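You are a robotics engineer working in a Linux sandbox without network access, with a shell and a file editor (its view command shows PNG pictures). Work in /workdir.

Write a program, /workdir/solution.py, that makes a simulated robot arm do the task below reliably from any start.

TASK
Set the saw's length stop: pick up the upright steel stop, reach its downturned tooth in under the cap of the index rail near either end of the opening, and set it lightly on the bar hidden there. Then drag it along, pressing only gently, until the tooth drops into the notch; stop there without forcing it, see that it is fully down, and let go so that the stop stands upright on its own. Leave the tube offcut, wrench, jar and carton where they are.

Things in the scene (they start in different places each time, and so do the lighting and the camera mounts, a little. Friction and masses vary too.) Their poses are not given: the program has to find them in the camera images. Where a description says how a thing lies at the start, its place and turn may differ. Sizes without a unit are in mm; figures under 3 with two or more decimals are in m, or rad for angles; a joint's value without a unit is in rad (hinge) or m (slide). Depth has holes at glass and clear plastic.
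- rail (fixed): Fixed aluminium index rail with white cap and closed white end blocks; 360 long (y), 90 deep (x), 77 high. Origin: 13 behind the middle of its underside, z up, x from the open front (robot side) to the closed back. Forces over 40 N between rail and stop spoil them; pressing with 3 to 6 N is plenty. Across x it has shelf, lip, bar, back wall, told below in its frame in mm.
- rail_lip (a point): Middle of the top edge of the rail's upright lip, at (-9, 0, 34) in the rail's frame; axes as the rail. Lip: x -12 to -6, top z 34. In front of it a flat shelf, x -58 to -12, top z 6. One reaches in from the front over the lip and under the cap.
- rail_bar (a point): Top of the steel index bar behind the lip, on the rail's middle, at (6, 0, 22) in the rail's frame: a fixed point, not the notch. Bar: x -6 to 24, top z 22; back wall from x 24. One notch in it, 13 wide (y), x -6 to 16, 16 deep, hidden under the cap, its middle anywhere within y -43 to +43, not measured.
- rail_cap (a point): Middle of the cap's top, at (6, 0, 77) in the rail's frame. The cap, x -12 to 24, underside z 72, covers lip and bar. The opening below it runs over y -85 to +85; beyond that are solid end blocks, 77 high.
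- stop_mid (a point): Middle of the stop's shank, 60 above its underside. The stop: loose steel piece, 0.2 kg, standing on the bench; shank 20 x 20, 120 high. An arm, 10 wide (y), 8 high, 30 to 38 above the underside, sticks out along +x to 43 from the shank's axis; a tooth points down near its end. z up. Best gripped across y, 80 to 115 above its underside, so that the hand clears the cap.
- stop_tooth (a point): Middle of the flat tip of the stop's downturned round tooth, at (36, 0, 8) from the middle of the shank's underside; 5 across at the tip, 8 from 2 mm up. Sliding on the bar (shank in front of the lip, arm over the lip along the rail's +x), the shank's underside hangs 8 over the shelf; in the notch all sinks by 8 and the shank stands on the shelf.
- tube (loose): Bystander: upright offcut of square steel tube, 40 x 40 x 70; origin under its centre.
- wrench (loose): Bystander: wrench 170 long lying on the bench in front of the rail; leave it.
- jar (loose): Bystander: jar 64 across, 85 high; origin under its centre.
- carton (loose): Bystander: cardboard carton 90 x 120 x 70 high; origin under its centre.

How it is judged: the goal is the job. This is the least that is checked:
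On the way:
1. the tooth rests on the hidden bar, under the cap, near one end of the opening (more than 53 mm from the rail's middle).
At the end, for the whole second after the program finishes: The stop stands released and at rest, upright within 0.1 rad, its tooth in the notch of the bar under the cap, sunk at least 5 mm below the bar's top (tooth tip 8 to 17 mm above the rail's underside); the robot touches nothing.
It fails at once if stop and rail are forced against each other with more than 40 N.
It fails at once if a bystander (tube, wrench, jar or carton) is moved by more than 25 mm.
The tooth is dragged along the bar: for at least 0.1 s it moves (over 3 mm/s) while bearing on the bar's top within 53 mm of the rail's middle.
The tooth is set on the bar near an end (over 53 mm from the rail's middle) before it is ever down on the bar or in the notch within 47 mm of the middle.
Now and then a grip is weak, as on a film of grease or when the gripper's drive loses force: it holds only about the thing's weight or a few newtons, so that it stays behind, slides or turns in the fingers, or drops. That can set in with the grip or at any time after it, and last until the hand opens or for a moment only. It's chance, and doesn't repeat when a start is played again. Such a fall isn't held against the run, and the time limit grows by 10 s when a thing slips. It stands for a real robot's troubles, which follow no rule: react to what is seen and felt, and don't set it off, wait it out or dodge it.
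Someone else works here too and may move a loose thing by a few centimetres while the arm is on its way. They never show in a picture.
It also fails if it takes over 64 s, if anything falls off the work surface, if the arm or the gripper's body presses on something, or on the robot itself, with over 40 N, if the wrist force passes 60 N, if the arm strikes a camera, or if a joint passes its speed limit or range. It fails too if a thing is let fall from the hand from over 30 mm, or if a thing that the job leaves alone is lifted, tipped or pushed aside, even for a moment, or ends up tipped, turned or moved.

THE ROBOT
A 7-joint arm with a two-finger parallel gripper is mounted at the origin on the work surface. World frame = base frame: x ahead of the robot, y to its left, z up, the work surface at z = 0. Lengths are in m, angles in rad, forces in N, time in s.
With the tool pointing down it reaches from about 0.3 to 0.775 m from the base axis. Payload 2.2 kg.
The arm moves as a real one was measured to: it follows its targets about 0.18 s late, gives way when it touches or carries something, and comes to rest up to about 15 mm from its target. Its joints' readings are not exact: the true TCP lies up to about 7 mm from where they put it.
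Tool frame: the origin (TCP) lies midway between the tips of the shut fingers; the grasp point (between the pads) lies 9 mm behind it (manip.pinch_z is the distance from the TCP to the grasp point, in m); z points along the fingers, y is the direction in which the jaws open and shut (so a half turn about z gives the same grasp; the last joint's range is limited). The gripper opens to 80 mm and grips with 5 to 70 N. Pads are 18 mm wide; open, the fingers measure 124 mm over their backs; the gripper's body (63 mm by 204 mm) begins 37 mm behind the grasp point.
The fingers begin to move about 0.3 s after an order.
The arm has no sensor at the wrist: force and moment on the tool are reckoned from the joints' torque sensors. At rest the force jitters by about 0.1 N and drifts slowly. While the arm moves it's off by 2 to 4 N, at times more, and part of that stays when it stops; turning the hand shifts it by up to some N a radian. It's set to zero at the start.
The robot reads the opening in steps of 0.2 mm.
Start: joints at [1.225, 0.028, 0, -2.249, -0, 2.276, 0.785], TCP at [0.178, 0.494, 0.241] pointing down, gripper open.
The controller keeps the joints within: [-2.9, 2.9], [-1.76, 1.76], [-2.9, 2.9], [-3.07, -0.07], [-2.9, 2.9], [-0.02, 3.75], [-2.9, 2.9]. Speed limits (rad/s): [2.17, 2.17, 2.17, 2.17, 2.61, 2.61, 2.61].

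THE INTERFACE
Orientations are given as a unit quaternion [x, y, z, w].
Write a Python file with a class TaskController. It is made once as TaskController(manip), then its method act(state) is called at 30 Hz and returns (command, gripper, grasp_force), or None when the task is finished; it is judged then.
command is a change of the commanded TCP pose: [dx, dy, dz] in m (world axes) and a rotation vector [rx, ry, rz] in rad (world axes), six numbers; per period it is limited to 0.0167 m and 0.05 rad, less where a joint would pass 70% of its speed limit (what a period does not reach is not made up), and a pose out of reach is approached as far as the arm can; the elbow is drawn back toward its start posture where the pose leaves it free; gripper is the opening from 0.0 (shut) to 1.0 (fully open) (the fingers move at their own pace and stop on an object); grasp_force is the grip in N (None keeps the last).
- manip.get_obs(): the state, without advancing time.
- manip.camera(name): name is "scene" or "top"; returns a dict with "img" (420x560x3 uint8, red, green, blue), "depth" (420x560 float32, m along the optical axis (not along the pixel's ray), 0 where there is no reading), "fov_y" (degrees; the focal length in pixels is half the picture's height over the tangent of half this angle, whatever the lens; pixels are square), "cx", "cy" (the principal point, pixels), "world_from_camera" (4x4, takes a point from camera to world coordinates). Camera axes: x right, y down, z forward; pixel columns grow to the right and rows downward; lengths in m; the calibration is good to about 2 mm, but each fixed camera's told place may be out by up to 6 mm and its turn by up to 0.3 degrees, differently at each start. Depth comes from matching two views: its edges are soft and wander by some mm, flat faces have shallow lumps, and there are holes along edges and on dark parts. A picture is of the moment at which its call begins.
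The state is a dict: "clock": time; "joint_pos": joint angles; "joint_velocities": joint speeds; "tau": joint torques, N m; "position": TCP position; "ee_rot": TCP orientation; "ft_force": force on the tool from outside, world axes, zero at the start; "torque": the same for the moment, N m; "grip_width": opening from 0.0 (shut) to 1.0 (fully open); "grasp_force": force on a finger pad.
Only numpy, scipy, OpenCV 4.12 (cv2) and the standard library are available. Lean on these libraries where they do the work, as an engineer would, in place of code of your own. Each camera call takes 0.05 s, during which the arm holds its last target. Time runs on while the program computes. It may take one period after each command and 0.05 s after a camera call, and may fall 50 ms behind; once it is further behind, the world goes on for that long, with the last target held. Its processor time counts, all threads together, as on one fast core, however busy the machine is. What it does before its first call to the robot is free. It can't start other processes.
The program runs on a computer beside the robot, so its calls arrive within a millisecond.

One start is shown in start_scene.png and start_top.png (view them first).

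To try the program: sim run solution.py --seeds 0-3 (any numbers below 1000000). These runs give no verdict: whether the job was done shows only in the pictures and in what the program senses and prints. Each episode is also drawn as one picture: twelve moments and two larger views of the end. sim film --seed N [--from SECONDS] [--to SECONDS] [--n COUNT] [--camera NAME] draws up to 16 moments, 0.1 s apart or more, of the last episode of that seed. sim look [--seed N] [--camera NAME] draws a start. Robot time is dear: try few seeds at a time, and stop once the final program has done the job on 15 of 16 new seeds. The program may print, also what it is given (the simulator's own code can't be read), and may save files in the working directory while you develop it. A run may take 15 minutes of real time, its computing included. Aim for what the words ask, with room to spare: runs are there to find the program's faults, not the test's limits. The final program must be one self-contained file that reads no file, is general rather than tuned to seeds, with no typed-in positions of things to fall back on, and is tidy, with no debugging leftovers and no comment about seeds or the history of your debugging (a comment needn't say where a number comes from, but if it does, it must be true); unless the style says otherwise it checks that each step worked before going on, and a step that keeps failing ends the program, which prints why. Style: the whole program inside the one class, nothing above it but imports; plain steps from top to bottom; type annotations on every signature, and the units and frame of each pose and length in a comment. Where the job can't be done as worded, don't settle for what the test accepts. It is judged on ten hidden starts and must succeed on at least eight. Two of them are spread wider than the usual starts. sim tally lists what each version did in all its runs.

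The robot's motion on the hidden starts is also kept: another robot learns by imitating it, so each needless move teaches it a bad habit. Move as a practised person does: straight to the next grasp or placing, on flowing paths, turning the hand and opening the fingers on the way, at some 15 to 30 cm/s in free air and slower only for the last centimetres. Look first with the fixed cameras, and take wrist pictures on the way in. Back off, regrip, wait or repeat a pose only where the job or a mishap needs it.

View /workdir/start_scene.png

View /workdir/start_top.png

```bash
cd /workdir; ls -la; sim --help; nproc; python3 -c "import numpy, scipy, cv2; print(numpy.__version__, scipy.__version__, cv2.__version__)"; python3 -c "import matplotlib; print('mpl')"
```

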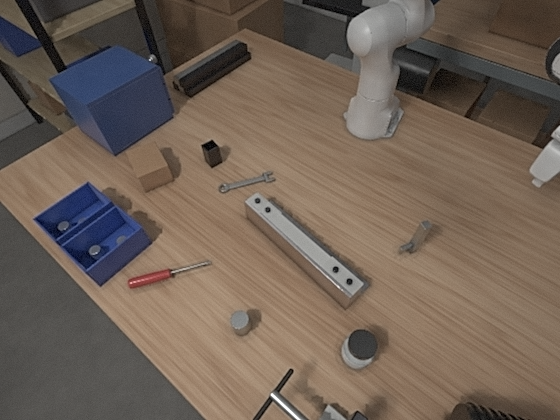

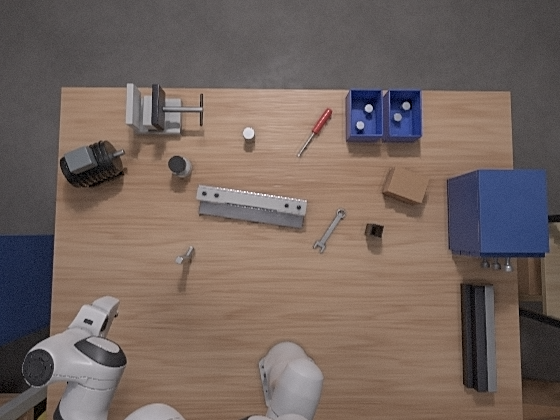

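```text
total 684
drwxr-xr-x  3 agent agent   4096 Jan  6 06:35 .
drwxr-xr-x 23 root  root    4096 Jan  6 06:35 ..
drwxr-xr-x  2 agent agent   4096 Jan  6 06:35 pics
-rw-r--r--  1 agent agent 345673 Jan  1  1970 start_scene.png
-rw-r--r--  1 agent agent 337488 Jan  1  1970 start_top.png
usage: sim [-h] {run,look,film,tally} ...

positional arguments:
  {run,look,film,tally}

options:
  -h, --help            show this help message and exit
4
2.3.5 1.16.1 4.12.0
Traceback (most recent call last):
  File "<string>", line 1, in <module>
    import matplotlib; print('mpl')
    ^^^^^^^^^^^^^^^^^
ModuleNotFoundError: No module named 'matplotlib'
```

```bash
cd /workdir; for c in run look film tally; do sim $c --help; done; ls pics; sim tally
```

```text
usage: sim run [-h] [--seeds SEEDS] [--film] program

positional arguments:
  program

options:
  -h, --help     show this help message and exit
  --seeds SEEDS
  --film
usage: sim look [-h] [--seed SEED] [--camera CAMERA]

options:
  -h, --help       show this help message and exit
  --seed SEED
  --camera CAMERA
usage: sim film [-h] [--seed SEED] [--from START] [--to STOP] [--n N]
                [--camera CAMERA]

options:
  -h, --help       show this help message and exit
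  --seed SEED
  --from START
  --to STOP
  --n N
  --camera CAMERA
usage: sim tally [-h] [program]

positional arguments:
  program

options:
  -h, --help  show this help message and exit
no runs yet
```

```bash
cd /workdir; mkdir -p data dev; cat > dev/grab.py <<'E'
import numpy as np, os, pickle, glob
class TaskController:
    def __init__(self, manip):
        self.m = manip
    def act(self, state):
        out = {"state": state}
        for n in ("scene", "top"):
            out[n] = [self.m.camera(n) for _ in range(3)]
        k = len(glob.glob("/workdir/data/start_*.pkl"))
        pickle.dump(out, open(f"/workdir/data/start_{k:02d}.pkl", "wb"))
        print(k, self.m.pinch_z, [a for a in dir(self.m) if not a.startswith('_')])
        if k == 0:
            print(state)
            for n in ("scene", "top"):
                print({a: b for a, b in out[n][0].items() if a not in ("img", "depth")})
        return None
E
time sim run dev/grab.py --seeds 0-7; ls data pics
```

```text
seed 0: ran (1.6 s)
  peaks (forces smoothed over 0.04 s; joint_speed as a share of its limit): {'wrist_N': 0.05, 'joint_speed': 0.0}
  printed:
    1 0.0088 ['MotionError', 'camera', 'get_obs', 'pinch_z']
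seed 1: ran (1.6 s)
  peaks (forces smoothed over 0.04 s; joint_speed as a share of its limit): {'wrist_N': 0.05, 'joint_speed': 0.0}
  printed:
    3 0.0088 ['MotionError', 'camera', 'get_obs', 'pinch_z']
seed 2: ran (1.6 s)
  peaks (forces smoothed over 0.04 s; joint_speed as a share of its limit): {'wrist_N': 0.05, 'joint_speed': 0.0}
  printed:
    0 0.0088 ['MotionError', 'camera', 'get_obs', 'pinch_z']
    {'clock': 0.0, 'joint_pos': array([ 1.22490893e+00,  2.66717756e-02,  9.14395288e-05, -2.24793592e+00,
           -5.14517115e-06,  2.27618475e+00,  7.85401496e-01]), 'joint_velocities': array([ 1.17375400e-03,  9.90008574e-04,  1.41310367e-03, -4.17018292e-04,
            1.51598624e-03, -5.19863683e-05,  1.28640711e-04]), 'tau': array([-2.00688526e-02, -2.89060023e+01,  1.54831144e-02,  2.06929452e+01,
            4.81128911e-01,  2.21419485e+00,  1.96320373e-01]), 'position': array([0.17807763, 0.49428616, 0.24202577]), 'ee_rot': array([ 8.18213271e-01,  5.74914272e-01,  6.45606800e-04, -4.52730489e-04]), 'ft_force': array([0., 0., 0.]), 'torque': array([ 0.00058458,  0.00304978, -0.00166102]), 'grasp_force': 0.0, 'grip_width': 1.0002484472049689}
    {'fov_y': 63.507667578098335, 'cx': 281.05072275594733, 'cy': 210.00395847333604, 'world_from_camera': array([[-0.63984157,  0.62667478, -0.44483871,  0.90515077],
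           [ 0.7683864 ,  0.51142599, -0.38474121,  0.35046186],
           [-0.01360554, -0.58798144, -0.80875999,  0.76762265],
           [ 0.        ,  0.        ,  0.        ,  1.        ]])}
    {'fov_y': 60.65346052763875, 'cx': 279.420728906213, 'cy': 209.0362232168117, 'world_from_camera': array([[ 0.01458004, -0.99617742,  0.08612769,  0.41686261],
           [-0.99955733, -0.01675506, -0.02458478,  0.0431799 ],
           [ 0.02593388, -0.08573112, -0.99598073,  1.23758518],
           [ 0.        ,  0.        ,  0.        ,  1.        ]])}
seed 3: ran (1.6 s)
  peaks (forces smoothed over 0.04 s; joint_speed as a share of its limit): {'wrist_N': 0.05, 'joint_speed': 0.0}
  printed:
    2 0.0088 ['MotionError', 'camera', 'get_obs', 'pinch_z']
seed 4: ran (1.6 s)
  peaks (forces smoothed over 0.04 s; joint_speed as a share of its limit): {'wrist_N': 0.05, 'joint_speed': 0.0}
  printed:
    6 0.0088 ['MotionError', 'camera', 'get_obs', 'pinch_z']
seed 5: ran (1.6 s)
  peaks (forces smoothed over 0.04 s; joint_speed as a share of its limit): {'wrist_N': 0.05, 'joint_speed': 0.0}
  printed:
    4 0.0088 ['MotionError', 'camera', 'get_obs', 'pinch_z']
seed 6: ran (1.6 s)
  peaks (forces smoothed over 0.04 s; joint_speed as a share of its limit): {'wrist_N': 0.05, 'joint_speed': 0.0}
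  printed:
    7 0.0088 ['MotionError', 'camera', 'get_obs', 'pinch_z']
seed 7: ran (1.6 s)
  peaks (forces smoothed over 0.04 s; joint_speed as a share of its limit): {'wrist_N': 0.05, 'joint_speed': 0.0}
  printed:
    5 0.0088 ['MotionError', 'camera', 'get_obs', 'pinch_z']
8 run
data:
start_00.pkl
start_01.pkl
start_02.pkl
start_03.pkl
start_04.pkl
start_05.pkl
start_06.pkl
start_07.pkl

pics:

real	0m10.325s
user	0m0.024s
sys	0m0.007s
```

```bash
cd /workdir; cat > dev/mont.py <<'E'
import pickle, numpy as np, cv2, glob
fs = sorted(glob.glob('data/start_*.pkl'))
for n in ('top','scene'):
    ims=[pickle.load(open(f,'rb'))[n][0]['img'][...,::-1] for f in fs[:8]]
    ims.append(np.zeros_like(ims[0]))
    cv2.imwrite(f'pics/m_{n}.png', np.vstack([np.hstack(ims[i:i+3]) for i in (0,3,6)]))
for f in fs:
    d=pickle.load(open(f,'rb'))
    for n in ('top','scene'):
        c=d[n][0]; print(f,n,np.round(c['world_from_camera'][:3,3],3),round(c['fov_y'],1),round(c['cx'],1),round(c['cy'],1))
E
python3 dev/mont.py
```

View /workdir/pics/m_top.png

View /workdir/pics/m_scene.png

```text
data/start_00.pkl top [0.417 0.043 1.238] 60.7 279.4 209.0
data/start_00.pkl scene [0.905 0.35  0.768] 63.5 281.1 210.0
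data/start_01.pkl top [0.423 0.016 1.211] 60.7 279.4 209.0
data/start_01.pkl scene [0.886 0.344 0.782] 63.5 281.1 210.0
data/start_02.pkl top [0.43  0.026 1.238] 60.7 279.4 209.0
data/start_02.pkl scene [0.904 0.335 0.769] 63.5 281.1 210.0
data/start_03.pkl top [0.405 0.026 1.232] 60.7 279.4 209.0
data/start_03.pkl scene [0.889 0.323 0.743] 63.5 281.1 210.0
data/start_04.pkl top [0.415 0.038 1.223] 60.7 279.4 209.0
data/start_04.pkl scene [0.892 0.332 0.768] 63.5 281.1 210.0
data/start_05.pkl top [0.402 0.017 1.216] 60.7 279.4 209.0
data/start_05.pkl scene [0.88  0.327 0.743] 63.5 281.1 210.0
data/start_06.pkl top [0.406 0.013 1.236] 60.7 279.4 209.0
data/start_06.pkl scene [0.902 0.36  0.769] 63.5 281.1 210.0
data/start_07.pkl top [0.443 0.012 1.226] 60.7 279.4 209.0
data/start_07.pkl scene [0.888 0.339 0.774] 63.5 281.1 210.0
```

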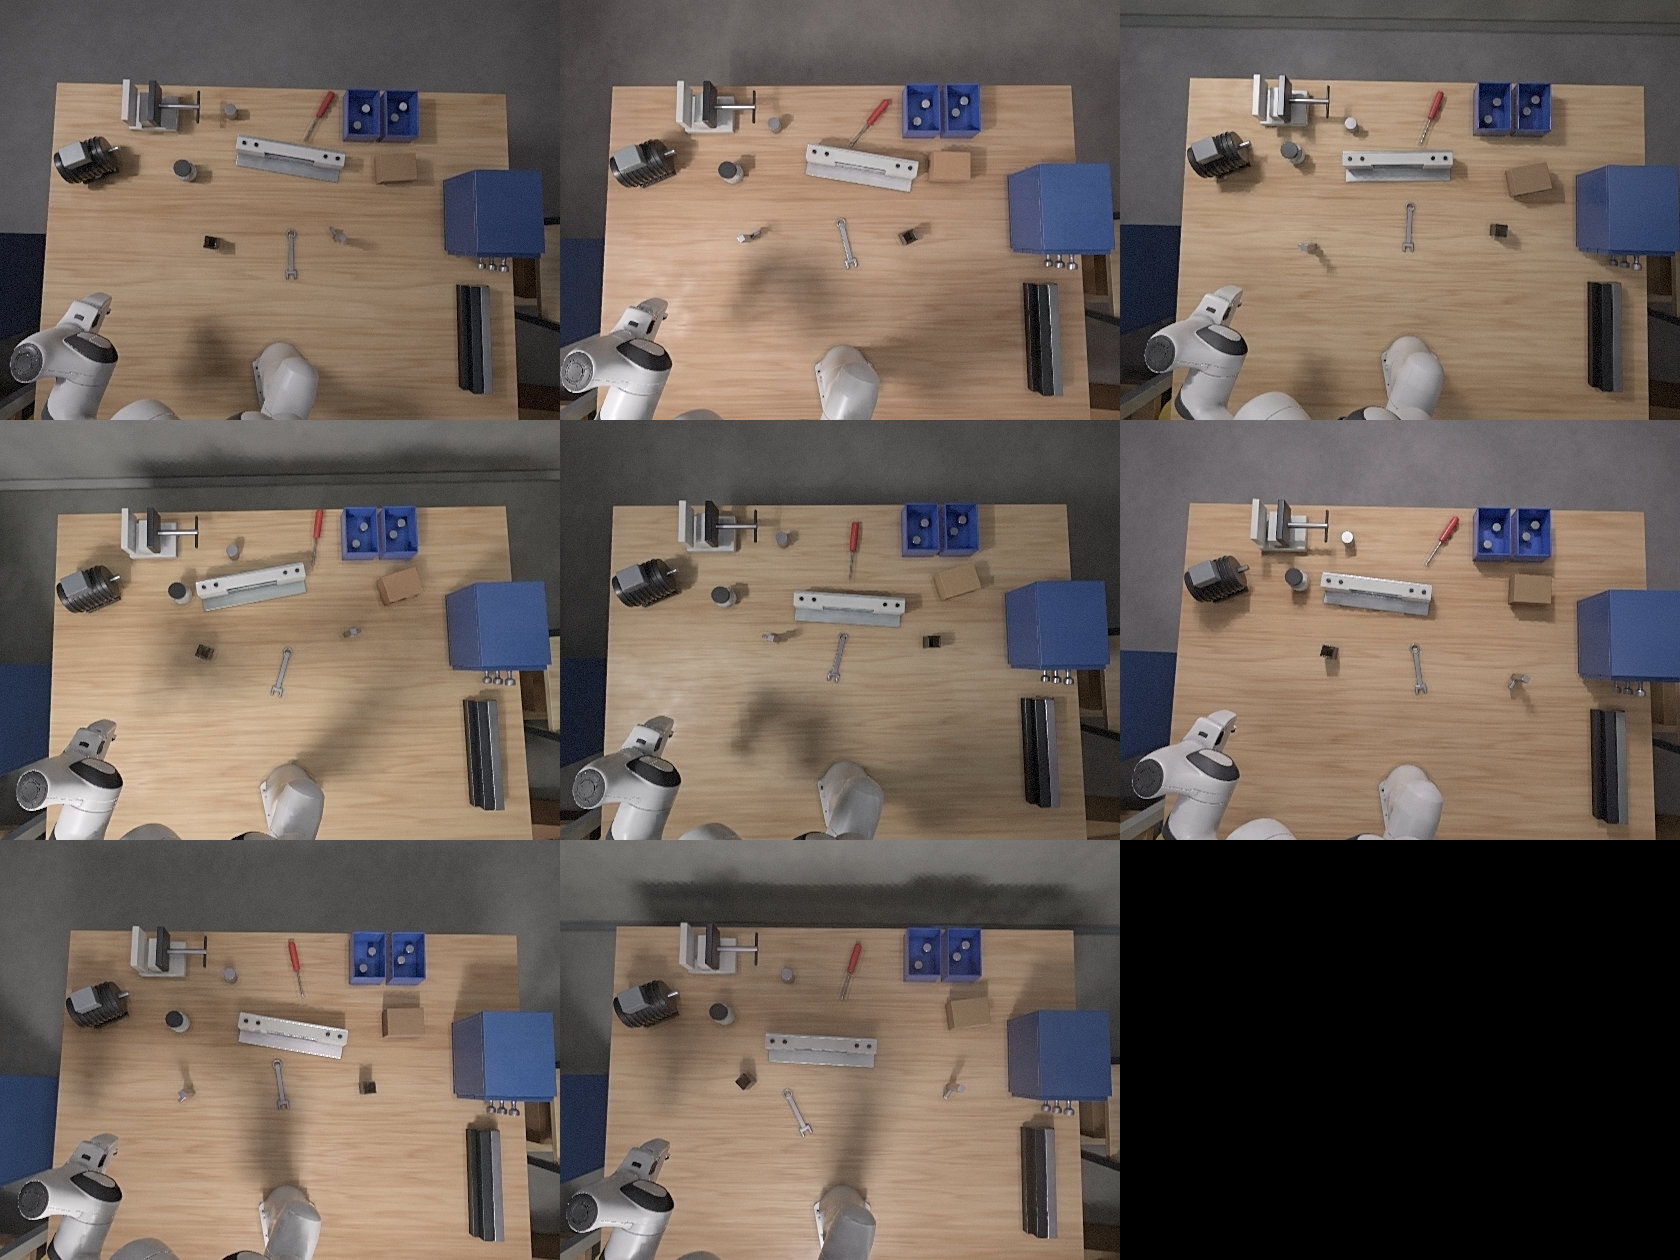

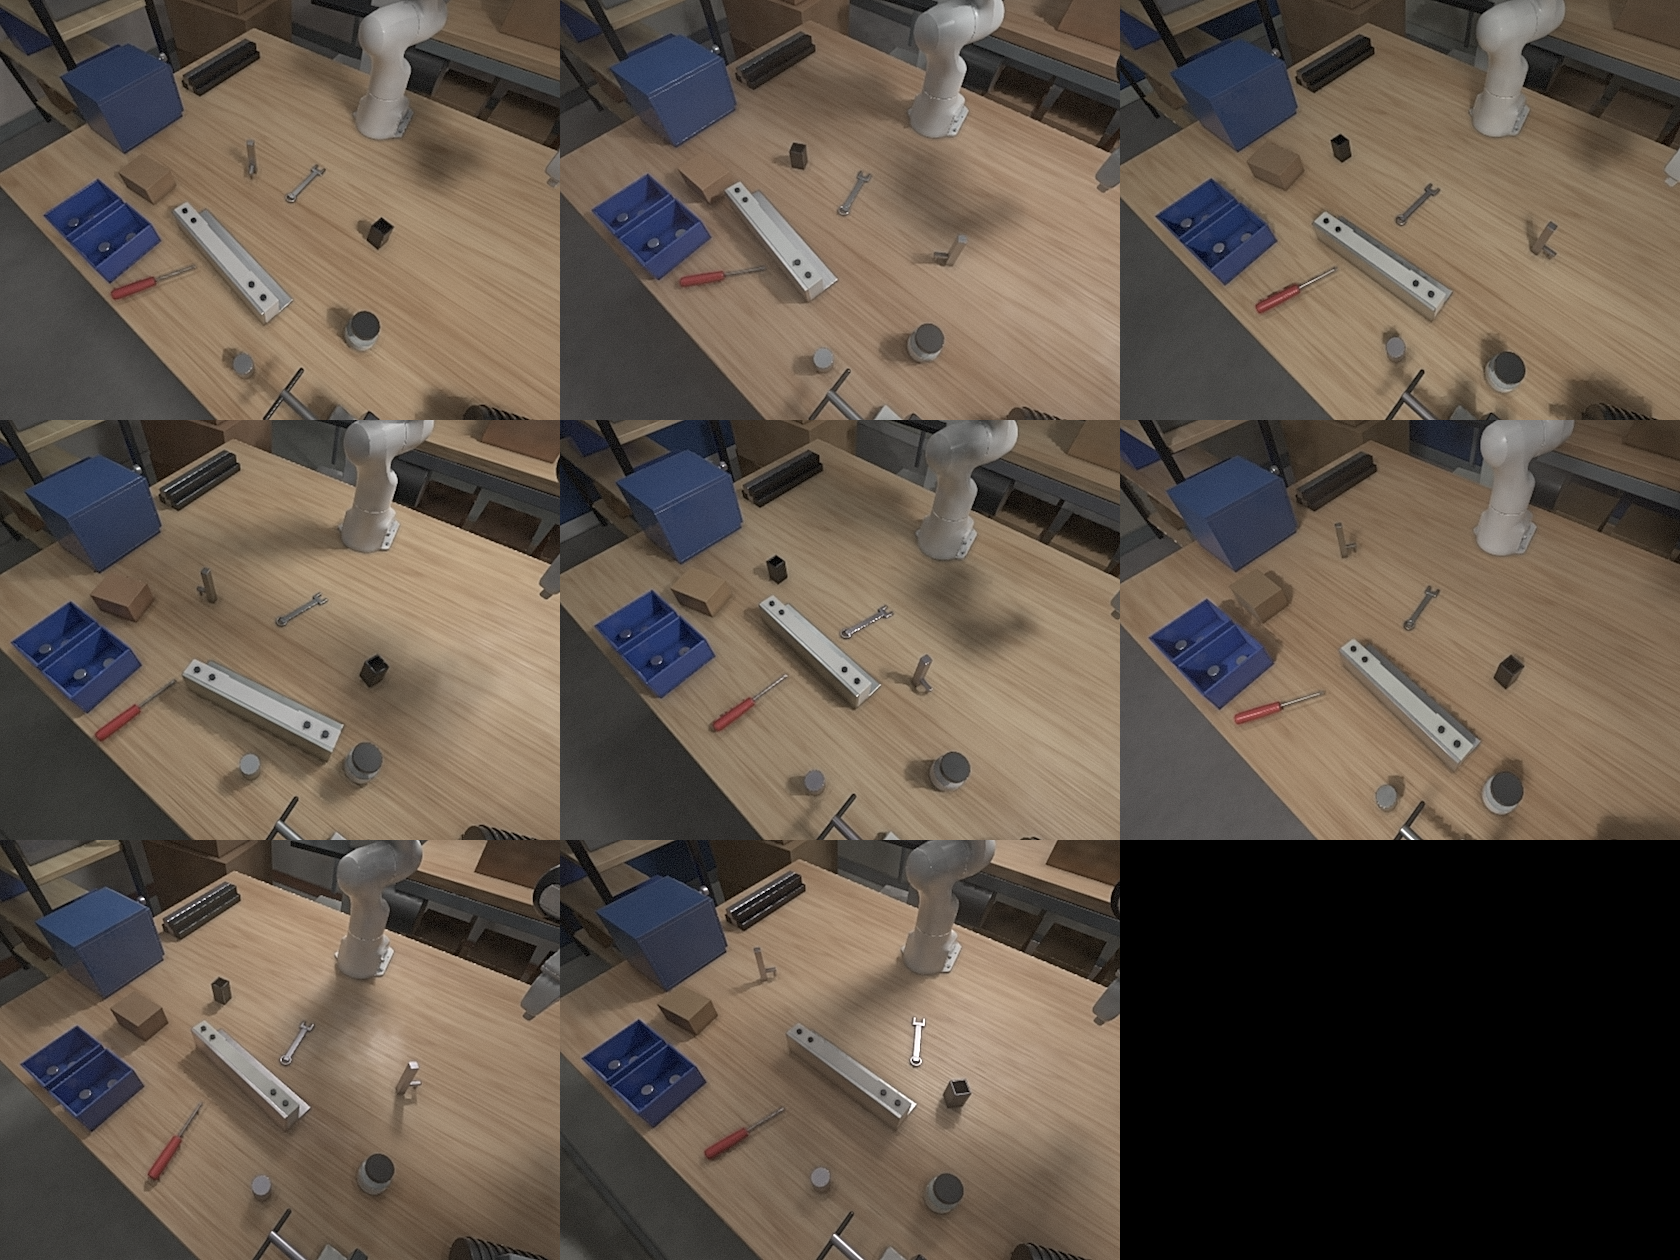

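```bash
cd /workdir; cat > dev/util.py <<'E'
import pickle, numpy as np, cv2, glob
def load(k): return pickle.load(open(f'/workdir/data/start_{k:02d}.pkl','rb'))
def cloud(c):
    d=c['depth']; h,w=d.shape; f=h/2/np.tan(np.radians(c['fov_y'])/2)
    u,v=np.meshgrid(np.arange(w),np.arange(h))
    P=np.stack([(u-c['cx'])/f*d,(v-c['cy'])/f*d,d],-1)
    T=c['world_from_camera']; W=P@T[:3,:3].T+T[:3,3]; W[d<=0]=np.nan
    return W
def proj(c,p):
    T=c['world_from_camera']; q=(np.asarray(p)-T[:3,3])@T[:3,:3]; f=210/np.tan(np.radians(c['fov_y'])/2)
    return np.stack([q[...,0]/q[...,2]*f+c['cx'],q[...,1]/q[...,2]*f+c['cy']],-1)
def hcol(z,lo=-0.01,hi=0.13):
    im=cv2.applyColorMap(np.clip(np.nan_to_num((z-lo)/(hi-lo))*255,0,255).astype(np.uint8),cv2.COLORMAP_TURBO); im[np.isnan(z)]=0; return im
E
cat > dev/v1.py <<'E'
import sys; sys.path.insert(0,'dev')
from util import *
d=load(0)
rows=[]
for n in ('top','scene'):
    a=cloud(d[n][0])[...,2]; b=cloud(d[n][1])[...,2]
    print(n,np.nanstd((a-b)[200:300,200:300]), np.abs(d[n][0]['img'].astype(int)-d[n][1]['img']).mean())
    rows.append(np.hstack([hcol(a),hcol(a,-0.015,0.015),hcol(a-b,-0.01,0.01)]))
cv2.imwrite('pics/a.png',np.vstack(rows))
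top=[(338,235),(188,236),(190,247),(352,212),(210,216),(398,261),(186,253),(392,250)]
sc=[(251,160),(394,250),(424,240),(206,166),(362,252),(224,120),(408,240),(202,125)]
rows=[]
for k in range(8):
    d=load(k); r=[]
    for n,uv in (('top',top[k]),('scene',sc[k])):
        c=d[n][0]; u,v=uv; s=np.s_[v-25:v+25,u-25:u+25]
        r+= [cv2.resize(x,None,fx=4,fy=4,interpolation=cv2.INTER_NEAREST) for x in (c['img'][s][...,::-1],hcol(cloud(c)[...,2][s]))]
    rows.append(np.hstack(r))
cv2.imwrite('pics/b.png',np.hstack([np.vstack(rows[:4]),np.vstack(rows[4:])]))
E
python3 dev/v1.py
```

View /workdir/pics/a.png

View /workdir/pics/b.png

```text
top 0.0038882964982111506 3.229185090702948
scene 0.003296960716718506 2.803840702947846
```

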